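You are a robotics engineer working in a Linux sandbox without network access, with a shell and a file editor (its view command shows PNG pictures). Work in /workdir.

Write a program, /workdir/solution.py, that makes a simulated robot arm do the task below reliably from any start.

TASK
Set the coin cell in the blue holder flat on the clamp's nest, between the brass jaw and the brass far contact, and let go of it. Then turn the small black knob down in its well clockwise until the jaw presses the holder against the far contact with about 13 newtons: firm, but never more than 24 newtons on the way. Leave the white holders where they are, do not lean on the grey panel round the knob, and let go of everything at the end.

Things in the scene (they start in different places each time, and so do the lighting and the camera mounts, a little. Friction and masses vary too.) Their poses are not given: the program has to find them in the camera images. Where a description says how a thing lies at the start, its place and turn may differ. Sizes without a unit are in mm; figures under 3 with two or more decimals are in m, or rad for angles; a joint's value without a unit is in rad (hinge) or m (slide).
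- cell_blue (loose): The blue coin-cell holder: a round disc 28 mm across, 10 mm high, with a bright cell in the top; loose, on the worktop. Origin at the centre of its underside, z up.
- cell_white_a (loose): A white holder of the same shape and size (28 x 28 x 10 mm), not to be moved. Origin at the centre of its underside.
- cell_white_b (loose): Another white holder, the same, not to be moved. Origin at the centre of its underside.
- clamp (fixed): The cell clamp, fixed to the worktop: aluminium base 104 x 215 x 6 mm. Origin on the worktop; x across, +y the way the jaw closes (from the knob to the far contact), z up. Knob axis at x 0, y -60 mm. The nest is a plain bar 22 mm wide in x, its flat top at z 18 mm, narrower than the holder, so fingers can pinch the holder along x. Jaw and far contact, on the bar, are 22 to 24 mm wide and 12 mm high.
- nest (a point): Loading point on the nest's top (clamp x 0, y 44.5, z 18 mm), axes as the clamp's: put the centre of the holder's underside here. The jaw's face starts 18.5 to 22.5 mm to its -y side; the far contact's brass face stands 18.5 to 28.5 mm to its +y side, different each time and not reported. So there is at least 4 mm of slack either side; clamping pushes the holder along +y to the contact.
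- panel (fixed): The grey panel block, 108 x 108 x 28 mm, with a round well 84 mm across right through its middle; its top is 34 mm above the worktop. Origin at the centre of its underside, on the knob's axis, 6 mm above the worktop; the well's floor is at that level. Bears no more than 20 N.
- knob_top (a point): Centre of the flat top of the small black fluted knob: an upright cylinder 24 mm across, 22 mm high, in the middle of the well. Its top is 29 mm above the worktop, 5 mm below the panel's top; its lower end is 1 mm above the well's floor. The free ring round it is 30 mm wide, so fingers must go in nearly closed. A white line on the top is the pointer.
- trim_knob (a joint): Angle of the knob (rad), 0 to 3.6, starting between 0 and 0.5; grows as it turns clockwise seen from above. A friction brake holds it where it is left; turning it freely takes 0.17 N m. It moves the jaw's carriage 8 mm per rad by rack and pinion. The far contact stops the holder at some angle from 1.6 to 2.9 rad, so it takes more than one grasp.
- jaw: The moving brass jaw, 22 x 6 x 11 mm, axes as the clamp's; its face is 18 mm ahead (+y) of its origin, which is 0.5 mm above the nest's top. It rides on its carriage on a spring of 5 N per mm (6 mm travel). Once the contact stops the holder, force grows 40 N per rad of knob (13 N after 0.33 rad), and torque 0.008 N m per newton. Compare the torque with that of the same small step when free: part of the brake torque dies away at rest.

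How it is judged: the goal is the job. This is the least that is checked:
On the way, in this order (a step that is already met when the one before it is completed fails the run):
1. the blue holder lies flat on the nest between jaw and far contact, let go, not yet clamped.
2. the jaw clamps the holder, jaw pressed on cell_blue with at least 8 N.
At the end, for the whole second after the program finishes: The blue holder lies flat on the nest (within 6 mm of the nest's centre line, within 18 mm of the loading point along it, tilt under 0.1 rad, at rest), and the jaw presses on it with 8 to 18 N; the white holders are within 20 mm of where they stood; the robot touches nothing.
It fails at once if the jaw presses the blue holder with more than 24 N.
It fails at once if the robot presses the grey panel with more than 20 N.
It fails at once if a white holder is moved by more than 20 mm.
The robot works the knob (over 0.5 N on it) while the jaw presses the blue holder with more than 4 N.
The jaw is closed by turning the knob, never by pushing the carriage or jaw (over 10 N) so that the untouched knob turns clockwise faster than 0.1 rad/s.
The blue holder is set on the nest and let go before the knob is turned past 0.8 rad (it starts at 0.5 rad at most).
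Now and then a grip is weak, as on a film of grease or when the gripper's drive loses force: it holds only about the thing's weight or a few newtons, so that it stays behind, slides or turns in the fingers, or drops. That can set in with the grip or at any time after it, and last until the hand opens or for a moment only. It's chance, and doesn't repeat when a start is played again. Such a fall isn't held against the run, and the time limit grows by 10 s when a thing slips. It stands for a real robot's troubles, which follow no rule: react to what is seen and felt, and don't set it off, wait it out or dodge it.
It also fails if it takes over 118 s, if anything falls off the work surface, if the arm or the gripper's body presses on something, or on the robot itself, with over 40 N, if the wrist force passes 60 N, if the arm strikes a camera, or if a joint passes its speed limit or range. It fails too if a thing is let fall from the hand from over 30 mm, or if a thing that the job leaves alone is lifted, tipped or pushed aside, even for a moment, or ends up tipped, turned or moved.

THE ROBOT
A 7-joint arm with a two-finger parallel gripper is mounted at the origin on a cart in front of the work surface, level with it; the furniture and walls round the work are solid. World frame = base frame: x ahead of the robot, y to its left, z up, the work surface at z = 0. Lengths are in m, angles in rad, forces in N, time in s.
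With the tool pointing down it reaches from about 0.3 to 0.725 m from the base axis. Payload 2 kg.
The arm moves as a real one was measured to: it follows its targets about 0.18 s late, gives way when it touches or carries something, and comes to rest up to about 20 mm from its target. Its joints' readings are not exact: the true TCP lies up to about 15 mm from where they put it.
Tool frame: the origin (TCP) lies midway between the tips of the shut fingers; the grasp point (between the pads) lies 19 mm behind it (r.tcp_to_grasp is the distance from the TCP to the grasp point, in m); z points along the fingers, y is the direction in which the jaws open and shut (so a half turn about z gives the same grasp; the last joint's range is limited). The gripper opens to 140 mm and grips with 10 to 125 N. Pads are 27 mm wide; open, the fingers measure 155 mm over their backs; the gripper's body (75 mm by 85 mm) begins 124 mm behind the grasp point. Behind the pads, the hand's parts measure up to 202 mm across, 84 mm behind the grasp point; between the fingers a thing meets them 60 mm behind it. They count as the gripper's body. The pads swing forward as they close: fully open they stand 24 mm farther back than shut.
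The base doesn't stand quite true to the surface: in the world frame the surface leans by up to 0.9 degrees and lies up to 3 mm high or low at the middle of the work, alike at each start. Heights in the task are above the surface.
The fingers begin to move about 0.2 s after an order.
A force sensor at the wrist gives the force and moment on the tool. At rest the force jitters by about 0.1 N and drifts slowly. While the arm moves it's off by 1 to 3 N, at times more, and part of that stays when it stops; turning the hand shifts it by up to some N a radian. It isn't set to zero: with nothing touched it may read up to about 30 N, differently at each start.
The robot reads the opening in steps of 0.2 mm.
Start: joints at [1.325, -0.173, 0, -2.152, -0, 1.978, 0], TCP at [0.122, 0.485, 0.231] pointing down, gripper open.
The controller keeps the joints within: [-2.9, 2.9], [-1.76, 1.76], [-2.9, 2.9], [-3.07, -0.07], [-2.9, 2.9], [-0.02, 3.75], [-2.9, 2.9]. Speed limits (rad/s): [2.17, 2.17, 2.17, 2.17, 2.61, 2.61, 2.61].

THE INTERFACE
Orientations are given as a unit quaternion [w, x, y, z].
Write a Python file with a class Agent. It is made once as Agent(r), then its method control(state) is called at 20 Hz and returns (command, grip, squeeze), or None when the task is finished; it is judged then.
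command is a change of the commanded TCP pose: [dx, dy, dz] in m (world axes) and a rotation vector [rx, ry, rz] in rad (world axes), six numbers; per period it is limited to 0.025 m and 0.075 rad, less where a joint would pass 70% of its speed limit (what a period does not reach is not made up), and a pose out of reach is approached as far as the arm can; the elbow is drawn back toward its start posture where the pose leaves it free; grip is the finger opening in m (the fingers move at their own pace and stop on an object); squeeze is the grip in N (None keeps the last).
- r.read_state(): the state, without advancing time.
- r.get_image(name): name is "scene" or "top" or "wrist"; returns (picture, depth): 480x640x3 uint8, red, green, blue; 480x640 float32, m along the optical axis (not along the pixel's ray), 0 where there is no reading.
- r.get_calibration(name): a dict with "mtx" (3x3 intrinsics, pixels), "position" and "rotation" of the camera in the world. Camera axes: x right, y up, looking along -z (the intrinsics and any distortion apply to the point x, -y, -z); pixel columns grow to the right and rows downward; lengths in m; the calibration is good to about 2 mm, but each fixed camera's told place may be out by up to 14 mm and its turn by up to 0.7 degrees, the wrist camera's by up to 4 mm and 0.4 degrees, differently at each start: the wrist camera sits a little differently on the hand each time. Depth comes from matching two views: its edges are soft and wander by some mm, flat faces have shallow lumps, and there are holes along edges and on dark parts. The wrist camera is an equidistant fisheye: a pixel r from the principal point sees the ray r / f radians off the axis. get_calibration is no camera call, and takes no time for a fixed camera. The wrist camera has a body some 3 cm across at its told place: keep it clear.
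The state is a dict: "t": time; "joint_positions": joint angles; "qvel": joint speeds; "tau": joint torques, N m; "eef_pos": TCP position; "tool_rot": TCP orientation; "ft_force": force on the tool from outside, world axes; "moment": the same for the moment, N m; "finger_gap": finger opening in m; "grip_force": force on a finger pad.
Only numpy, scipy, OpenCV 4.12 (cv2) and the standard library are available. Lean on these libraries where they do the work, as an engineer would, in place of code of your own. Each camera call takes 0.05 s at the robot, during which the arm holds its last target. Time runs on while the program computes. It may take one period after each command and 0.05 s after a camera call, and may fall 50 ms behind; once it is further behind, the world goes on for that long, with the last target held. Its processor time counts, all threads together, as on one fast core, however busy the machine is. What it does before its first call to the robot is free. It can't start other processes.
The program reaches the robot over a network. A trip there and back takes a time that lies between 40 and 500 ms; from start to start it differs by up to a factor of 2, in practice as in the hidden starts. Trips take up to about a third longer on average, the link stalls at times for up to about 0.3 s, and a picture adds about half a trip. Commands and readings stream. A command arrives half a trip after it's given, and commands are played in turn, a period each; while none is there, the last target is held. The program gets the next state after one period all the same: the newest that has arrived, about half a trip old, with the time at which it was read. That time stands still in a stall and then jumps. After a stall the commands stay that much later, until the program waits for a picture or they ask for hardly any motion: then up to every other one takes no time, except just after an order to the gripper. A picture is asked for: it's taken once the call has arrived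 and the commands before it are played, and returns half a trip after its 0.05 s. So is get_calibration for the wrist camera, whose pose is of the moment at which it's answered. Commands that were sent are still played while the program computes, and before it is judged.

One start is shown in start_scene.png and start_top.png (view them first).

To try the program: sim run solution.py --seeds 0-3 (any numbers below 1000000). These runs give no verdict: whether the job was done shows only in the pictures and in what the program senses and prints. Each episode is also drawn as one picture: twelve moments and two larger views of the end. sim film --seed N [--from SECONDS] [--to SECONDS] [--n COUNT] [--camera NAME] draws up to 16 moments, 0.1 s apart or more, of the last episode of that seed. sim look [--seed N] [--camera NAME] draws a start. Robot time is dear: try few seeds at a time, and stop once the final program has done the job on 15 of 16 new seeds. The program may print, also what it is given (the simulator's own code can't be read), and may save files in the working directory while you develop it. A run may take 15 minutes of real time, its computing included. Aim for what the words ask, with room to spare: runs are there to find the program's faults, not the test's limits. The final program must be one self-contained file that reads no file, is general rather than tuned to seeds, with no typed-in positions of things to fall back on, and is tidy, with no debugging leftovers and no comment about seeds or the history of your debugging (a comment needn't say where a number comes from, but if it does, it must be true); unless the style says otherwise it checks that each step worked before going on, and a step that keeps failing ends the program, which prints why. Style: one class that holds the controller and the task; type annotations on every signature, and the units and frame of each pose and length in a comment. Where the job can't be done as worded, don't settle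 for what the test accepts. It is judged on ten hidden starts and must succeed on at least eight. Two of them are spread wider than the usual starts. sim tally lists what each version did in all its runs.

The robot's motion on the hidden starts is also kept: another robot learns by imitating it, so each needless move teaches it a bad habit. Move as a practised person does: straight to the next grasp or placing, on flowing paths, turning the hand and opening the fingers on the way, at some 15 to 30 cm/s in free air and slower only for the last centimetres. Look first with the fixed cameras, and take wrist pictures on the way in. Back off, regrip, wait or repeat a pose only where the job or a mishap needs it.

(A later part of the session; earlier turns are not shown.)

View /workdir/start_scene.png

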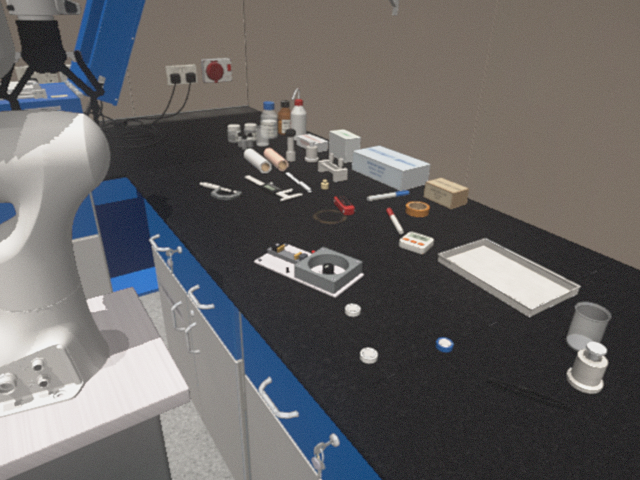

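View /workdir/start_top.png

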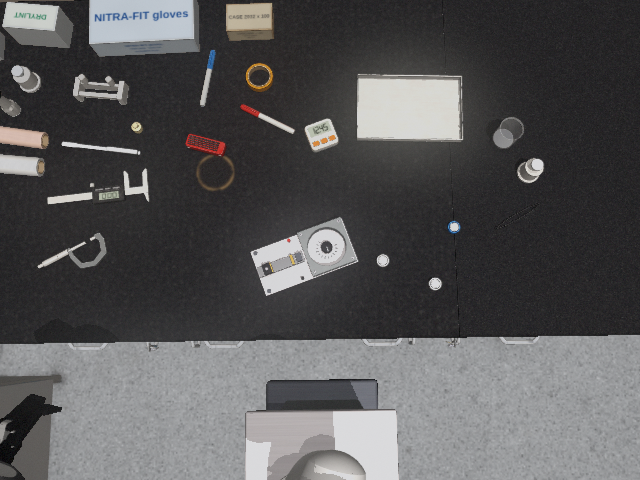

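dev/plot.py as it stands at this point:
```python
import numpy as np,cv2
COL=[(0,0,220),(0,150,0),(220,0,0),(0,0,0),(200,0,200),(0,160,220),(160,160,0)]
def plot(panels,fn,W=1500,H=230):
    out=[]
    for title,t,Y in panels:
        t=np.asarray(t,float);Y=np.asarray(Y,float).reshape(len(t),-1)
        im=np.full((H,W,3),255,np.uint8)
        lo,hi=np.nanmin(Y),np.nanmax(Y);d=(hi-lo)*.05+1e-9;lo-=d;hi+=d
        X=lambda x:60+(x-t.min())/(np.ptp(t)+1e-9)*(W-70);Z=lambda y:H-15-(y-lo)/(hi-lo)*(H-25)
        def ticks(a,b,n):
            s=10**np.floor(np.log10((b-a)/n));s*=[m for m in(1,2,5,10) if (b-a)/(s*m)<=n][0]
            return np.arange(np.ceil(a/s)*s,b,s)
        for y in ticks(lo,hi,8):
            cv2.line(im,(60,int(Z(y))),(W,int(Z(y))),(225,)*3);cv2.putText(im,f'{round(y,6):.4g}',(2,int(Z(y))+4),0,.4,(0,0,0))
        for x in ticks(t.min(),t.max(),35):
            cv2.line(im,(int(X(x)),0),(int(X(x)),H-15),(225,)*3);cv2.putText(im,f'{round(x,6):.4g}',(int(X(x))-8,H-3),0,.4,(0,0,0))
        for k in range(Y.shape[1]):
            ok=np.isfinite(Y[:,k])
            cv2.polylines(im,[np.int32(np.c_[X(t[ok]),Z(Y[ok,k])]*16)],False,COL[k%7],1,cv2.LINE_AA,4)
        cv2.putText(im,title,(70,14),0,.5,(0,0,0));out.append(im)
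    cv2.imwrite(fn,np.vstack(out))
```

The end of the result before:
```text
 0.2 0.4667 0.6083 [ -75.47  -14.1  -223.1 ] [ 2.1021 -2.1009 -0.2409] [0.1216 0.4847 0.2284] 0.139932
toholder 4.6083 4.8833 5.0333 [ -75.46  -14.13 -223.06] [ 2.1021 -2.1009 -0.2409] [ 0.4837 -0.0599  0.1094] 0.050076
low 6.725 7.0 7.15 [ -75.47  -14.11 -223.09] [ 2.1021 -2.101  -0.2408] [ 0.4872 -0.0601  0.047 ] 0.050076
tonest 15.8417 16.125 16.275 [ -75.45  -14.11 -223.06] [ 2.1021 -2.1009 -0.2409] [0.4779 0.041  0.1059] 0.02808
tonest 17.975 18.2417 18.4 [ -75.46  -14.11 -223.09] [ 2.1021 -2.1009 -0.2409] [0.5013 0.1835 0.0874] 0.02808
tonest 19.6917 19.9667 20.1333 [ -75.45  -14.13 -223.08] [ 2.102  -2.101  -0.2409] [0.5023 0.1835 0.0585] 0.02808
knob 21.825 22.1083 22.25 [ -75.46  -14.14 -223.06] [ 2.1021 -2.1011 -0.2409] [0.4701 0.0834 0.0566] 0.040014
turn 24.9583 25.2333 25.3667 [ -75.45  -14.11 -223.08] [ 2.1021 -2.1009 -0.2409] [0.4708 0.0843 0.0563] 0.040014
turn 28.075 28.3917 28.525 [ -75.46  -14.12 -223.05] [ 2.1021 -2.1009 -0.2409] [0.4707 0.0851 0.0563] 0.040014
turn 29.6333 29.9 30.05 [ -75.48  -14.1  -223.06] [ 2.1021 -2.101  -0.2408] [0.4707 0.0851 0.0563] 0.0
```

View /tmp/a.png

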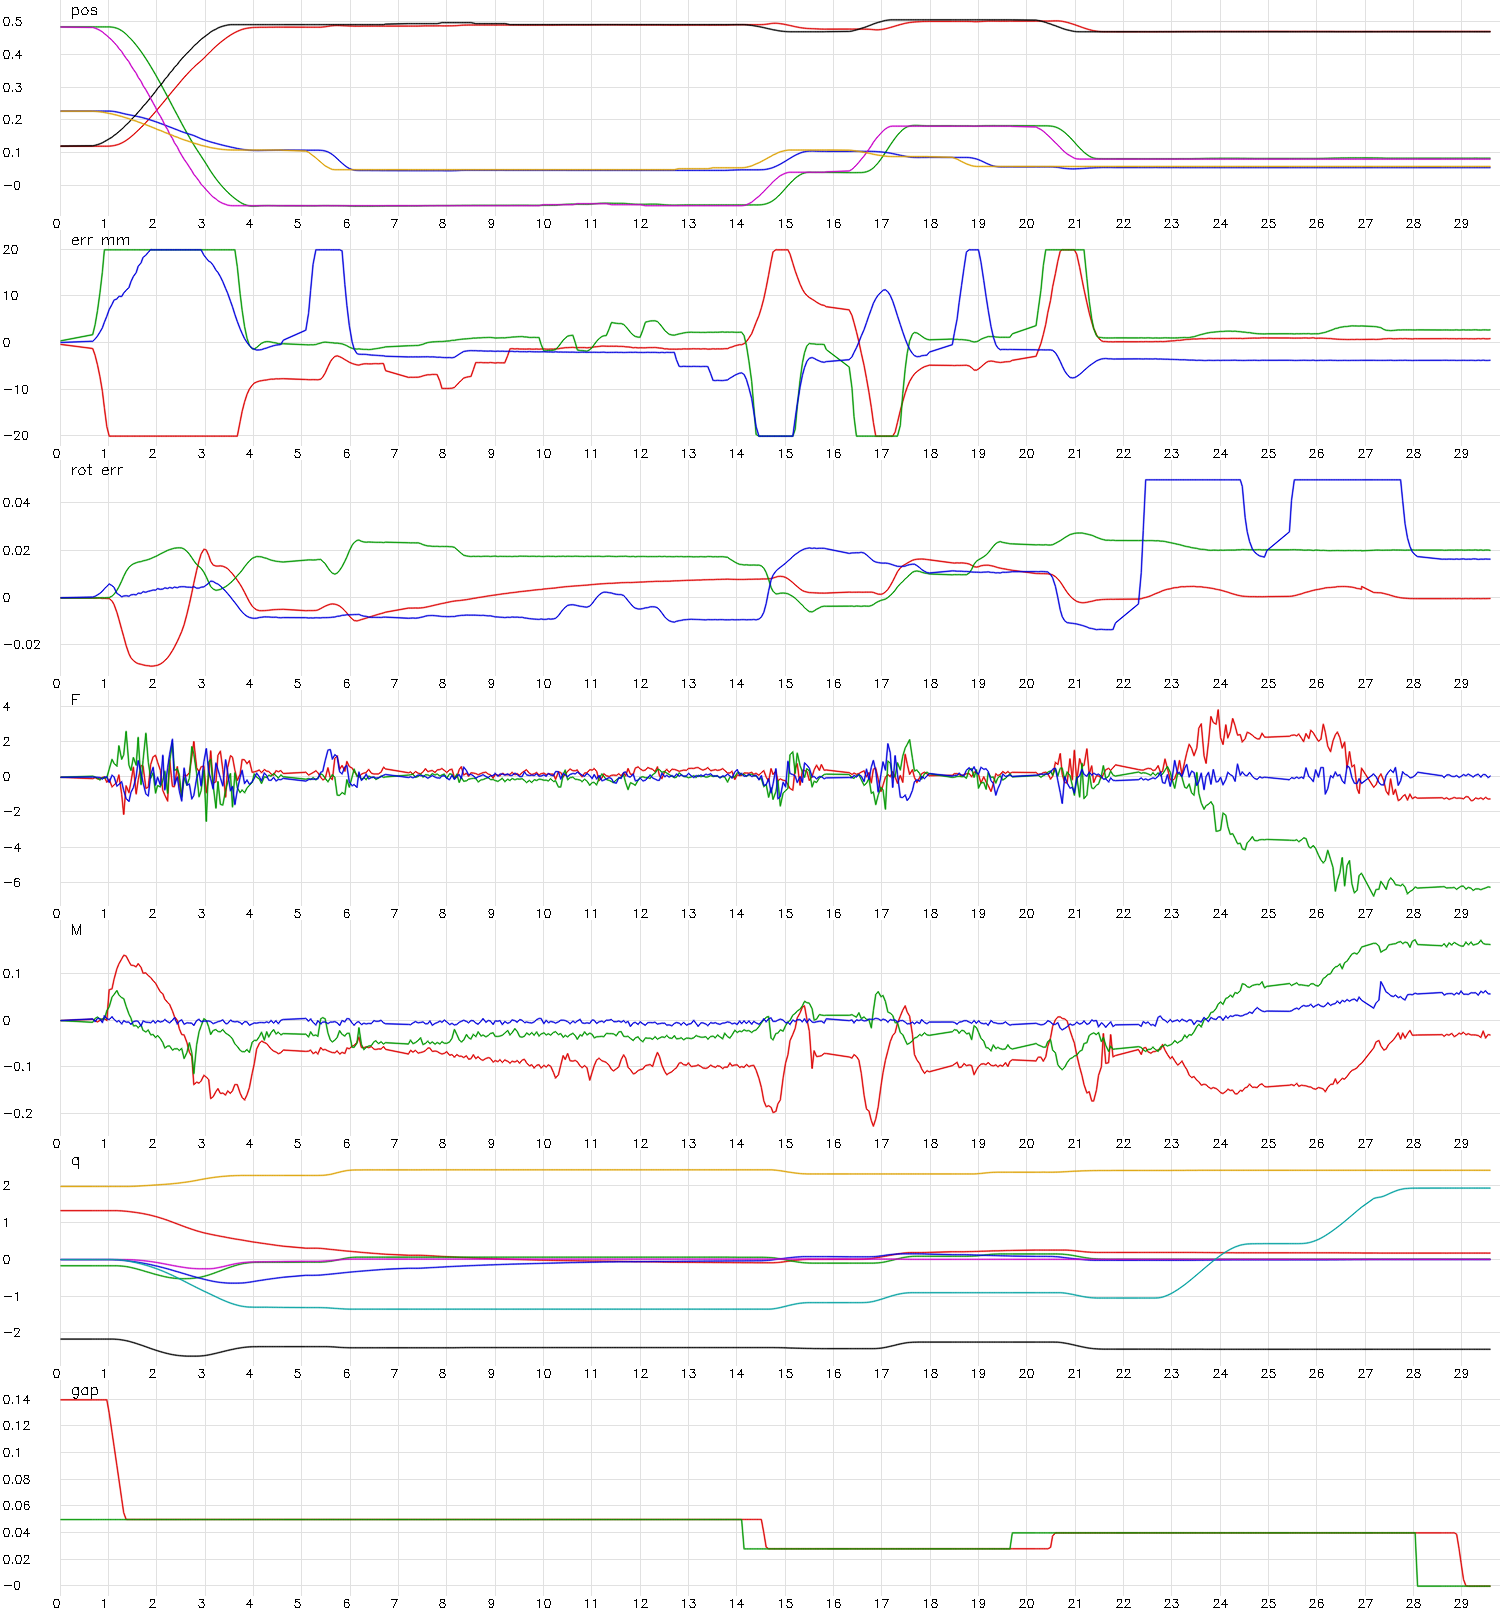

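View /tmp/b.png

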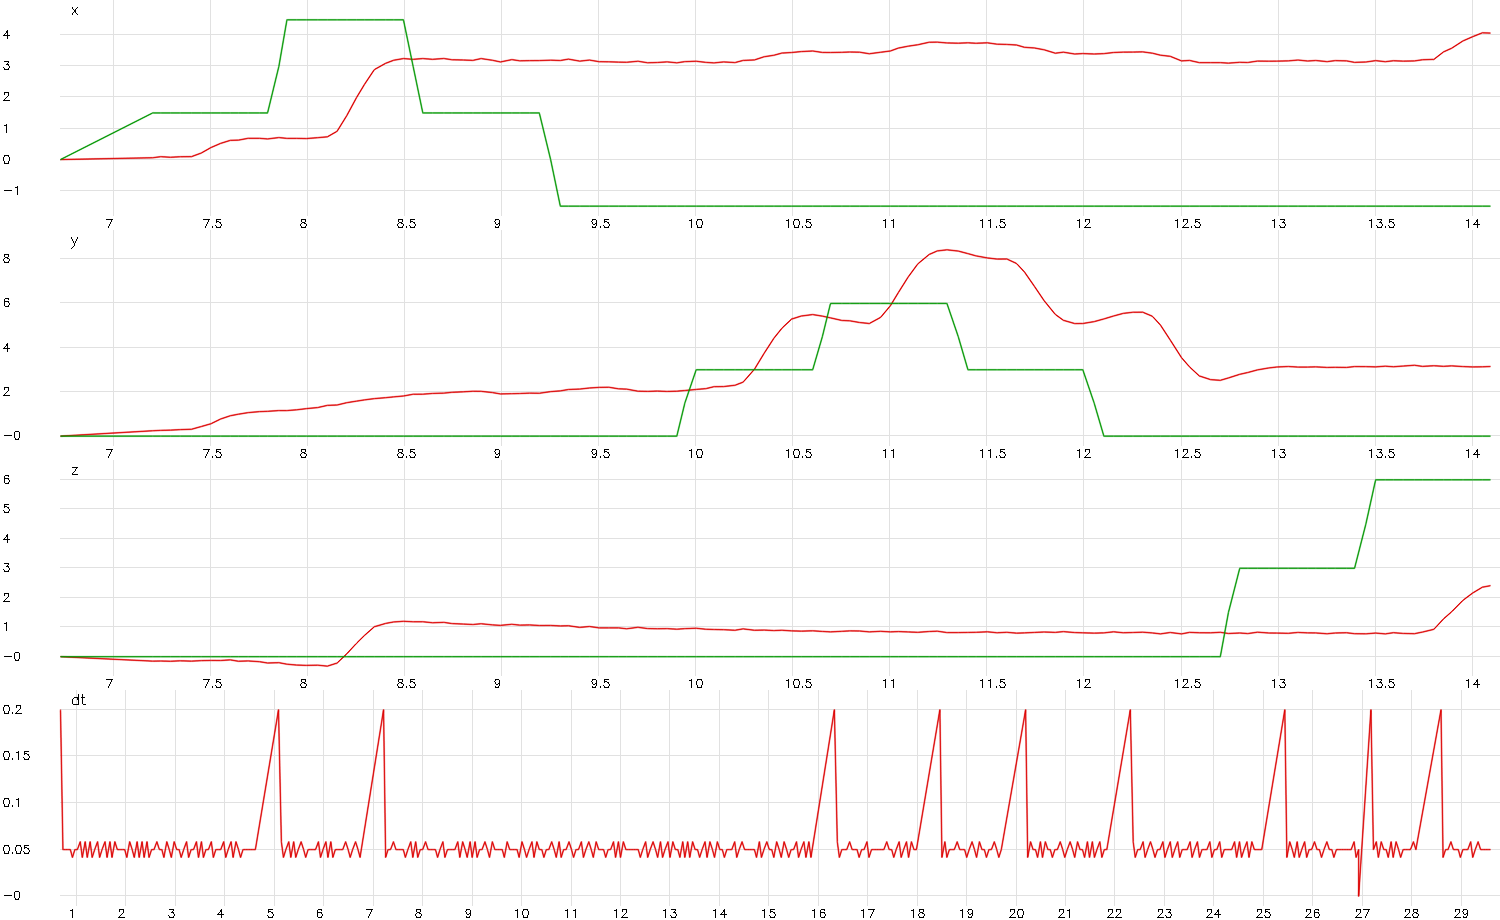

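```bash
cd /workdir; cat > dev/kin.py <<'E'
import numpy as np
from scipy.spatial.transform import Rotation as R
DH=[(0,.333,0),(0,0,-np.pi/2),(0,.316,np.pi/2),(.0825,0,np.pi/2),(-.0825,.384,-np.pi/2),(0,0,np.pi/2),(.088,0,np.pi/2)]
def frames(q):
    T=np.eye(4);out=[]
    for (a,d,al),th in zip(DH,q):
        c,s,ca,sa=np.cos(th),np.sin(th),np.cos(al),np.sin(al)
        T=T@np.array([[c,-s,0,a],[s*ca,c*ca,-sa,-sa*d],[s*sa,c*sa,ca,ca*d],[0,0,0,1]]);out.append(T)
    return out
def jac(q,p):
    F=frames(q);return np.array([np.r_[np.cross(T[:3,2],p-T[:3,3]),T[:3,2]] for T in F]).T
def rot(q): return R.from_quat(q,scalar_first=True).as_matrix()
E
cat > dev/v3.py <<'E'
import numpy as np,pickle,cv2
from plot import plot
from kin import *
log,pics=pickle.load(open('data/p1.pkl','rb'))
g=lambda k:np.array([l[0][k] for l in log])
t=g('t');P=g('eef_pos');Q=g('joint_positions');C=np.array([l[1] for l in log]);Rc=R.from_quat([l[2] for l in log]);Ra=R.from_quat(g('tool_rot'),scalar_first=True)
for i in (0,100,300,500):
    T=frames(Q[i])[-1];print(T[:3,:3].T@(P[i]-T[:3,3]),R.from_matrix(T[:3,:3].T@Ra[i].as_matrix()).as_rotvec())
E=np.c_[C-P,(Rc*Ra.inv()).as_rotvec()]
J=np.array([jac(q,p) for q,p in zip(Q,P)])
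idx=[0,1,3,4,5,6]
dq=np.array([np.linalg.solve(j[:,idx],e) for j,e in zip(J,E)])
plot([(f'dq{k+1}, qd/10',t,np.c_[np.clip(dq[:,i],-.04,.04),np.clip(g('qvel')[:,k]/5,-.04,.04)]) for i,k in enumerate(idx)],'/tmp/a.png')
im=pics[1][2][0]
z=lambda im,x,y,w,h,s,gm=.6:cv2.resize((255*(im[y:y+h,x:x+w,::-1]/255)**gm).astype(np.uint8),None,fx=s,fy=s,interpolation=cv2.INTER_NEAREST)
cv2.imwrite('/tmp/b.png',np.vstack([np.hstack([z(im,120,250,80,60,8),z(im,400,250,80,60,8)]),np.hstack([z(pics[6][2][0],210,170,160,160,4,1),z(pics[6][2][0],210,30,160,160,4,1)]),np.hstack([z(pics[9][2][0],240,40,160,160,4,1),z(pics[7][2][0],215,190,160,160,4,1)])]))
E
python3 dev/v3.py
```

View /tmp/a.png

View /tmp/b.png

```text
[-1.61832835e-16 -7.14938935e-16  3.50866000e-01] [ 1.77742669e-15 -4.74022425e-17 -3.87238695e-16]
[ 8.09334049e-16 -2.63028666e-16  3.50866000e-01] [5.02255312e-16 1.66940501e-15 6.91914653e-17]
[ 8.14870203e-16 -2.52761604e-16  3.50866000e-01] [ 5.67433885e-16  1.70508821e-15 -5.20916380e-17]
[-8.15900906e-16  3.05025473e-16  3.50866000e-01] [-7.06138033e-16 -1.66370795e-15 -5.29666210e-17]
```

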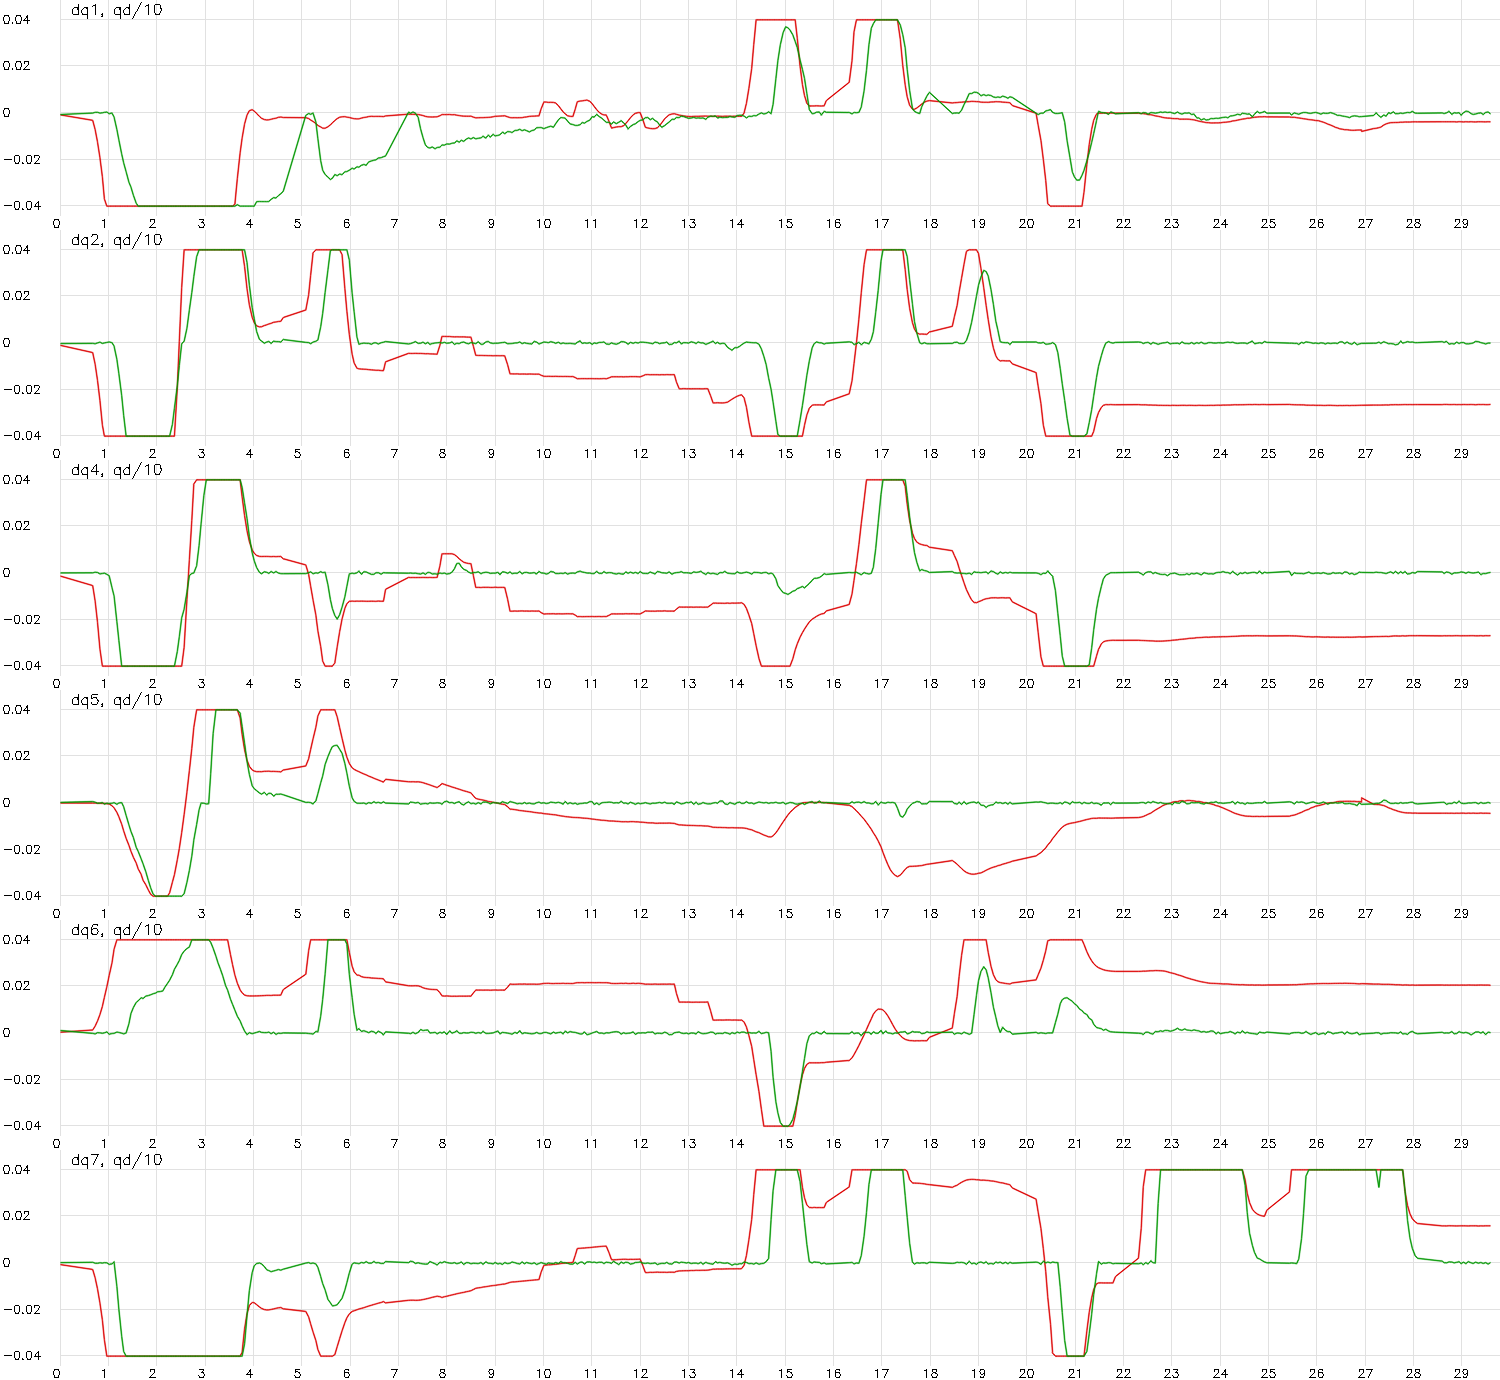

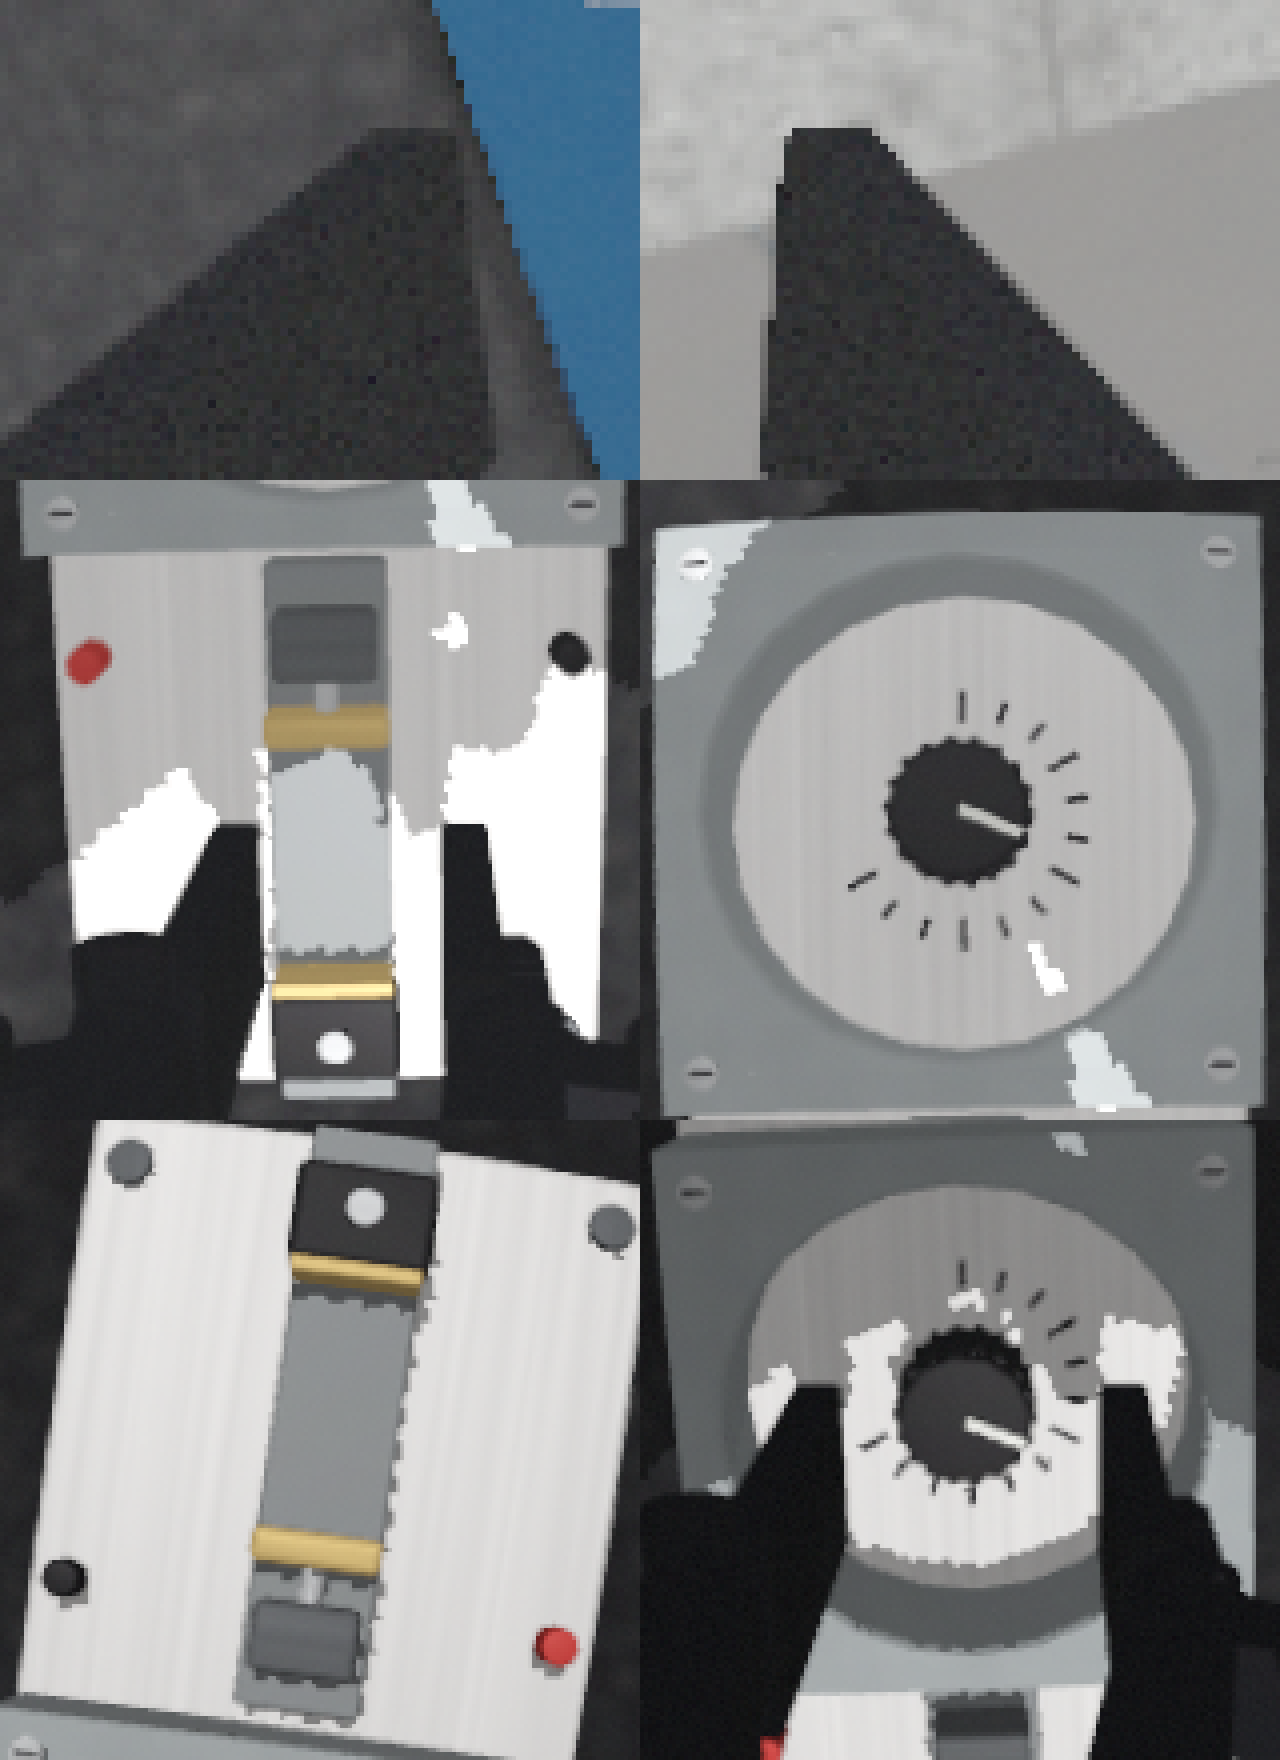

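```bash
cd /workdir; cat > dev/v4.py <<'E'
import numpy as np,pickle,cv2
from plot import plot
from kin import *
log,pics=pickle.load(open('data/p1.pkl','rb'))
g=lambda k:np.array([l[0][k] for l in log])
t=g('t');tau=g('tau')
m=(t>7)&(t<14.2)
plot([(f'tau{k+1}',t[m],tau[m,k]) for k in range(7)],'/tmp/a.png',H=150)
E
python3 dev/v4.py; which gcc cc g++; python3 -c "import numba"
```

View /tmp/a.png

```text
which: no gcc in (/usr/local/sbin:/usr/local/bin:/usr/sbin:/usr/bin:/sbin:/bin)
which: no cc in (/usr/local/sbin:/usr/local/bin:/usr/sbin:/usr/bin:/sbin:/bin)
which: no g++ in (/usr/local/sbin:/usr/local/bin:/usr/sbin:/usr/bin:/sbin:/bin)
Traceback (most recent call last):
  File "<string>", line 1, in <module>
    import numba
ModuleNotFoundError: No module named 'numba'
```

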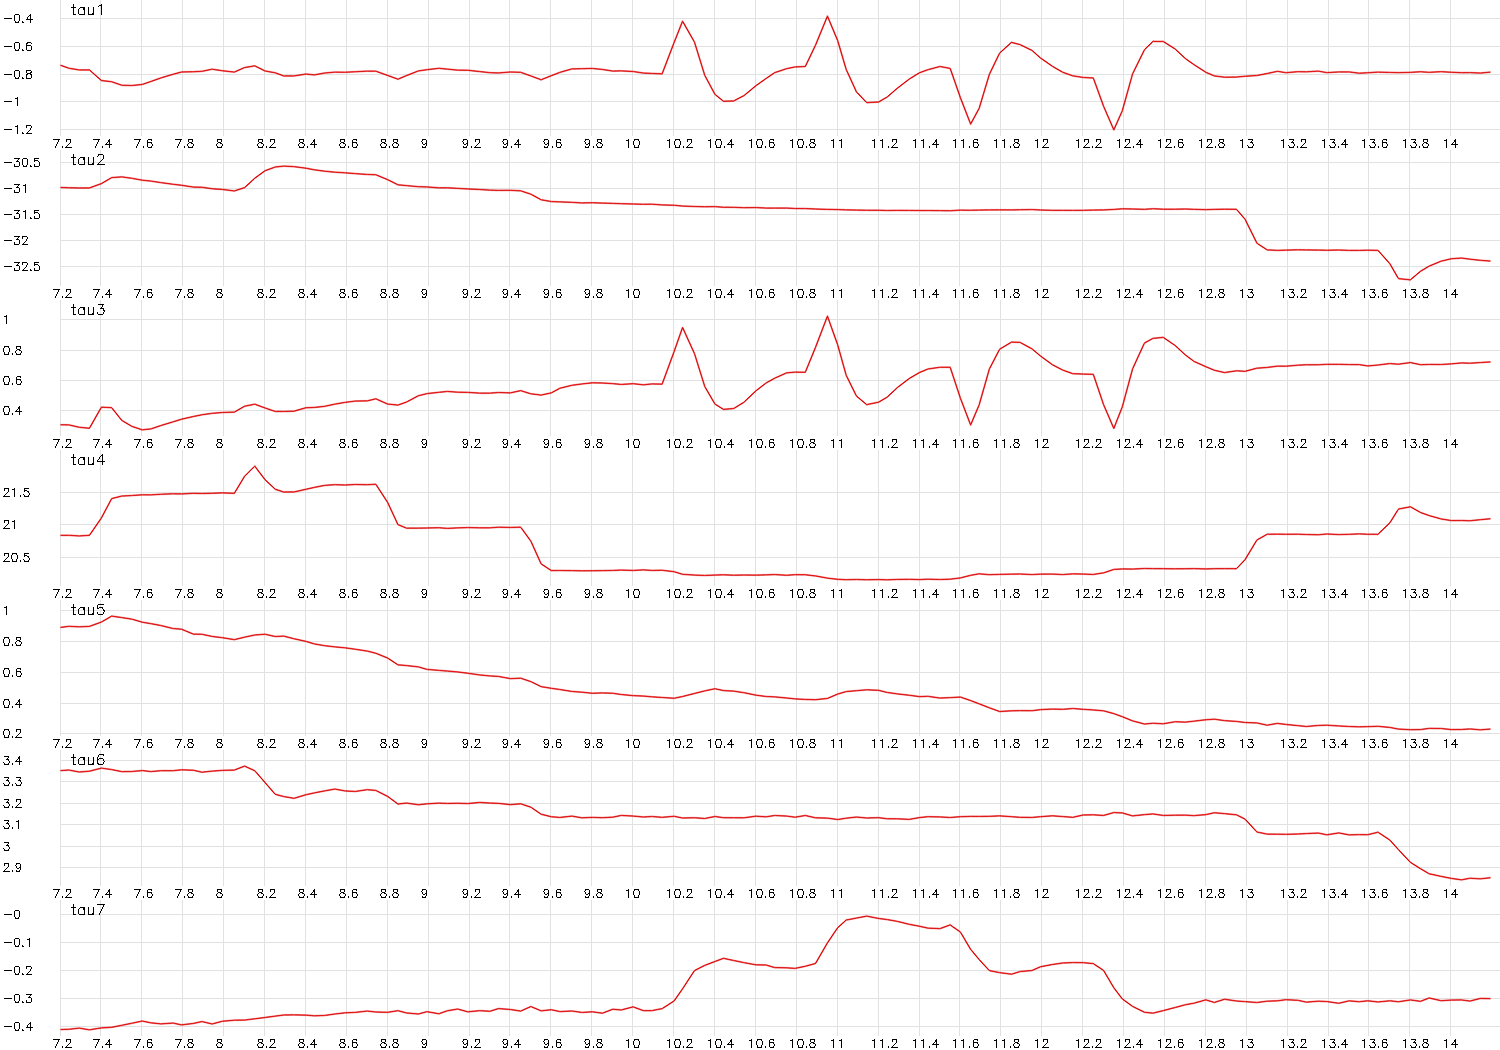

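```bash
cd /workdir; cat > dev/arm.py <<'E'
import numpy as np
from kin import *
MASS=[4.97,.647,3.229,3.588,1.226,1.667,.7355+1.2]
COM=np.array([(.004,.002,-.048),(-.003,-.029,.003),(.0275,.039,-.0665),(-.053,.104,.027),(-.012,.041,-.038),(.06,-.014,-.0105),(0,0,.135)])
INER=[(.7,.7,.009),(.008,.028,.026),(.037,.036,.011),(.026,.02,.028),(.0355,.029,.009),(.002,.004,.005),(.022,.02,.007)]
Q0=np.array([1.325,-.173,0,-2.152,0,1.978,0])
KQ=np.array([40,30,50,25,35,25,10.]);DQ=np.array([4,6,5,5,3,2,1.]);KX=np.array([400]*3+[15.]*3);DX=np.array([37]*3+[2.]*3)
def fk(q):
    T=frames(q)[-1];return T[:3,3]+T[:3,2]*.350866,T[:3,:3]
def mats(q,arm=.1):
    F=np.array(frames(q));Z=F[:,:3,2];O=F[:,:3,3];M=np.eye(7)*arm
    for i in range(7):
        c=O[i]+F[i,:3,:3]@COM[i];Jv=np.cross(Z,c-O).T;Jw=Z.T.copy();Jv[:,i+1:]=0;Jw[:,i+1:]=0;Jw=F[i,:3,:3].T@Jw
        M+=MASS[i]*Jv.T@Jv+Jw.T@(np.array(INER[i])[:,None]*Jw)
    J=np.r_[np.cross(Z,O[6]+Z[6]*.107-O).T,Z.T]
    return M,J.T@(KX[:,None]*J)+np.diag(KQ),J.T@(DX[:,None]*J)+np.diag(DQ)
def ik(q,p,Rm,kn=.02):
    for it in range(3):
        pp,RR=fk(q);J=jac(q,pp);e=np.r_[p-pp,R.from_matrix(Rm@RR.T).as_rotvec()];Jp=np.linalg.pinv(J)
        q=q+Jp@e
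        if it==0:
            w=np.zeros(7);w[2]=Q0[2]-q[2];n=np.eye(7)-Jp@J
            q=q+kn*n@w
    return q
def step(q,v,qd,M,K,D,f,b,dt,fr):
    A=M+dt*D+dt*dt*K;Ai=np.linalg.inv(A);v=Ai@(M@v+dt*(K@(qd-q)+b+fr))
    for it in range(6):
        for i in range(7):
            n=min(max(fr[i]-v[i]/(dt*Ai[i,i]),-f[i]),f[i])
            if n!=fr[i]: v=v+Ai[:,i]*dt*(n-fr[i]);fr[i]=n
    return q+dt*v,v
E
cat > dev/fit.py <<'E'
import numpy as np,pickle,sys
from arm import *
from plot import plot
from scipy.optimize import least_squares
log,pics=pickle.load(open('data/p1.pkl','rb'))
g=lambda k:np.array([l[0][k] for l in log])
t=g('t');P=g('eef_pos');Q=g('joint_positions');C=np.array([l[1] for l in log]);Rc=R.from_quat([l[2] for l in log])
p0,R0=fk(Q0);C=C+p0-P[0];Rc=Rc*R.from_quat(g('tool_rot')[0],scalar_first=True).inv()*R.from_matrix(R0)
tc=t.copy()
for i in range(len(t)-1):
    if t[i+1]-t[i]>.2: tc[i]=t[i+1]-.05
m=t<26
best=[]
for kn in (.03,.04,.05,.06):
    q=Q0.copy();QD=[]
    for c,r in zip(C,Rc.as_matrix()): q=ik(q,c,r,kn);QD.append(q)
    QD=np.array(QD);best.append((np.abs(QD-Q)[100:280,2].mean(),kn,QD));print(best[-1][:2])
QD=min(best,key=lambda b:b[0])[2]
dt=.0125;T=np.arange(0,26,dt);MM=[mats(np.array([np.interp(x,t,Q[:,k]) for k in range(7)])) for x in T[::4]]
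ts=np.ravel(np.c_[tc,tc+.0499]);o=np.argsort(ts,kind='stable');QS=np.stack([np.r_[[Q0],QD[:-1]],QD],1).reshape(-1,7)
ts=np.maximum.accumulate(ts)
def sim(x):
    qd=np.stack([np.interp(T-x[14],ts,QS[:,k]) for k in range(7)],1);q=Q[0].copy();v=np.zeros(7);fr=np.zeros(7);out=[]
    for i in range(len(T)):
        M,K,D=MM[i//4];out.append(q)
        q,v=step(q,v,qd[i],M+np.eye(7)*x[16],K,D+np.eye(7)*x[15],x[:7],x[7:14],dt,fr)
    out=np.array(out);return np.stack([np.interp(t[m],T,out[:,k]) for k in range(7)],1)
J=np.array([jac(q,p) for q,p in zip(Q[m],P[m])]);W=1/(1+10*np.abs(g('qvel')[m]).max(1))
def res(x):
    e=np.einsum('nij,nj->ni',J,sim(x)-Q[m])*[1e3,1e3,1e3,200,200,200];return (e*W[:,None]).ravel()
x=np.r_[.5,1,.5,1,.6,.4,.4,np.zeros(7),.15,0.1,0.01]
r=least_squares(res,x,diff_step=None,x_scale=np.r_[np.ones(14)*.2,.02,.5,.1],loss='soft_l1',max_nfev=14,jac=lambda x:(lambda r0:np.array([(res(x+np.eye(17)[i]*h)-r0)/h for i,h in enumerate([.02]*14+[.003,.05,.02])]).T)(res(x)))
print(r.x.round(3),np.sqrt(np.mean(r.fun**2)))
e=np.einsum('nij,nj->ni',J,sim(r.x)-Q[m])
plot([('pos resid',t[m],np.clip(e[:,:3]*1e3,-6,6)),('rot',t[m],np.clip(e[:,3:],-.03,.03))],'/tmp/a.png')
E
time python3 dev/fit.py
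```

View /tmp/a.png

```text
(np.float64(0.02540541766986208), 0.03)
(np.float64(0.038261889682530255), 0.04)
(np.float64(0.06845852119571662), 0.05)
(np.float64(0.08508371206324557), 0.06)
[ 0.888  1.066  0.483  0.852  0.801  0.744  0.467 -0.319  1.677  0.484
 -0.585 -0.048 -0.134 -0.057  0.204 -0.15  -0.049] 0.20293979366899706
/workdir/dev/arm.py:29: RuntimeWarning: overflow encountered in scalar divide
  n=min(max(fr[i]-v[i]/(dt*Ai[i,i]),-f[i]),f[i])
/workdir/dev/arm.py:26: RuntimeWarning: overflow encountered in matmul
  A=M+dt*D+dt*dt*K;Ai=np.linalg.inv(A);v=Ai@(M@v+dt*(K@(qd-q)+b+fr))
/workdir/dev/arm.py:26: RuntimeWarning: invalid value encountered in matmul
  A=M+dt*D+dt*dt*K;Ai=np.linalg.inv(A);v=Ai@(M@v+dt*(K@(qd-q)+b+fr))

real	0m51.876s
user	0m55.012s
sys	0m0.200s
```

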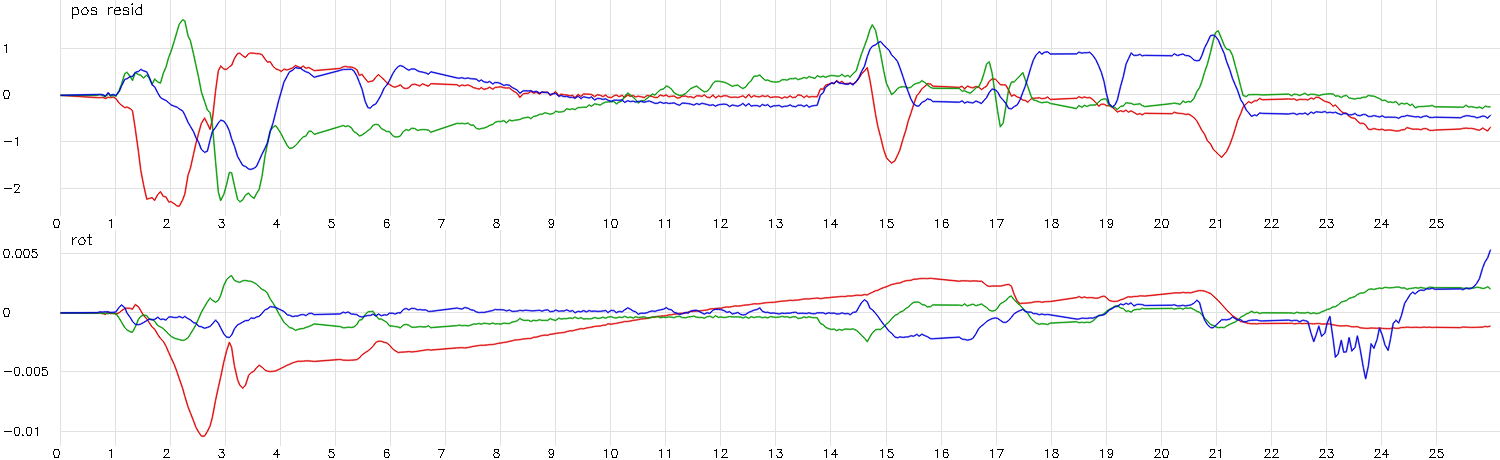

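```bash
cd /workdir; cat > dev/v5.py <<'E'
import numpy as np,pickle,cv2,glob
from kin import *
from scipy.optimize import least_squares
log,pics=pickle.load(open('data/p1.pkl','rb'))
def rays(K,u,v):
    x=(u-K[0,2])/K[0,0];y=(v-K[1,2])/K[1,1];r=np.hypot(x,y)+1e-12;s=np.tan(r)/r
    return np.stack([x*s,-y*s,-np.ones_like(x)],-1)
def proj(c,P):
    q=(P-c['position'])@rot(c['rotation']);r=np.hypot(q[...,0],q[...,1])+1e-12;a=np.arctan2(r,-q[...,2])/r;K=c['mtx']
    return np.stack([K[0,2]+K[0,0]*q[...,0]*a,K[1,2]-K[1,1]*q[...,1]*a],-1)
v,u=np.mgrid[:480,:640].astype(float);out=[]
for tag,a,(im,dep),b,c,e in pics[2:]:
    P=(rays(c['mtx'],u,v)*dep[...,None])@rot(c['rotation']).T+c['position'];p=e['eef_pos']
    m=(dep>0)&(abs(P[...,2])<.02)&(np.hypot(P[...,0]-p[0],P[...,1]-p[1])<.2)&(im.max(2)<80)&(P[...,0]>.36)
    X=P[m][::20]-[p[0],p[1],0]
    r=least_squares(lambda x:(X[:,:2]@x[:2]+x[2]-X[:,2])*1e3,[0,0,0],loss='cauchy',f_scale=.7)
    print(tag,p.round(3),r.x.round(4),np.median(abs(r.fun)).round(2))
    h=P[...,2]-((P[...,:2]-p[:2])@r.x[:2]+r.x[2])
    out.append(cv2.applyColorMap(np.clip((h+.005)/.045*255,0,255).astype(np.uint8),cv2.COLORMAP_TURBO))
cv2.imwrite('/tmp/a.png',np.vstack([np.hstack([out[1],out[3]]),np.hstack([out[5],out[7]])]))
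for f in sorted(glob.glob('data/p0*')):
    d=pickle.load(open(f,'rb'));im,dep,c=d['wrist'];g=im.max(2)
    s=[]
    for x0,x1,side in((150,184,1),(405,440,0)):
        lvl=np.median(g[285:300,160:175]);mk=cv2.medianBlur(g,3)[255:290,x0:x1]<lvl*1.7
        ys=np.where(mk.sum(1)>4)[0][0];xs=np.where(mk[ys+4])[0];s.append((ys+255,xs.min()+x0,xs.max()+x0,lvl,np.median(g[250:260,150:165])))
    print(f,np.array(s).tolist())
E
python3 dev/v5.py
```

View /tmp/a.png

```text
toholder [ 0.484 -0.06   0.109] [ 0.0058 -0.0137  0.0076] 0.53
low [ 0.487 -0.06   0.047] [ 0.0068 -0.012   0.0071] 0.49
tonest [0.478 0.041 0.106] [ 0.0086 -0.0123  0.0077] 0.53
tonest [0.501 0.183 0.087] [ 0.0107 -0.0086  0.0069] 0.52
tonest [0.502 0.184 0.059] [ 0.0105 -0.0079  0.0065] 0.5
knob [0.47  0.083 0.057] [ 0.0088 -0.0095  0.0069] 0.5
turn [0.471 0.084 0.056] [ 0.0051 -0.0147  0.0068] 0.48
turn [0.471 0.085 0.056] [-0.0005 -0.0101  0.0068] 0.5
turn [0.471 0.085 0.056] [-0.0007 -0.0104  0.0068] 0.49
Traceback (most recent call last):
  File "/workdir/dev/v5.py", line 26, in <module>
    ys=np.where(mk.sum(1)>4)[0][0];xs=np.where(mk[ys+4])[0];s.append((ys+255,xs.min()+x0,xs.max()+x0,lvl,np.median(g[250:260,150:165])))
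       ~~~~~~~~~~~~~~~~~~~~~~~~^^^
IndexError: index 0 is out of bounds for axis 0 with size 0
```

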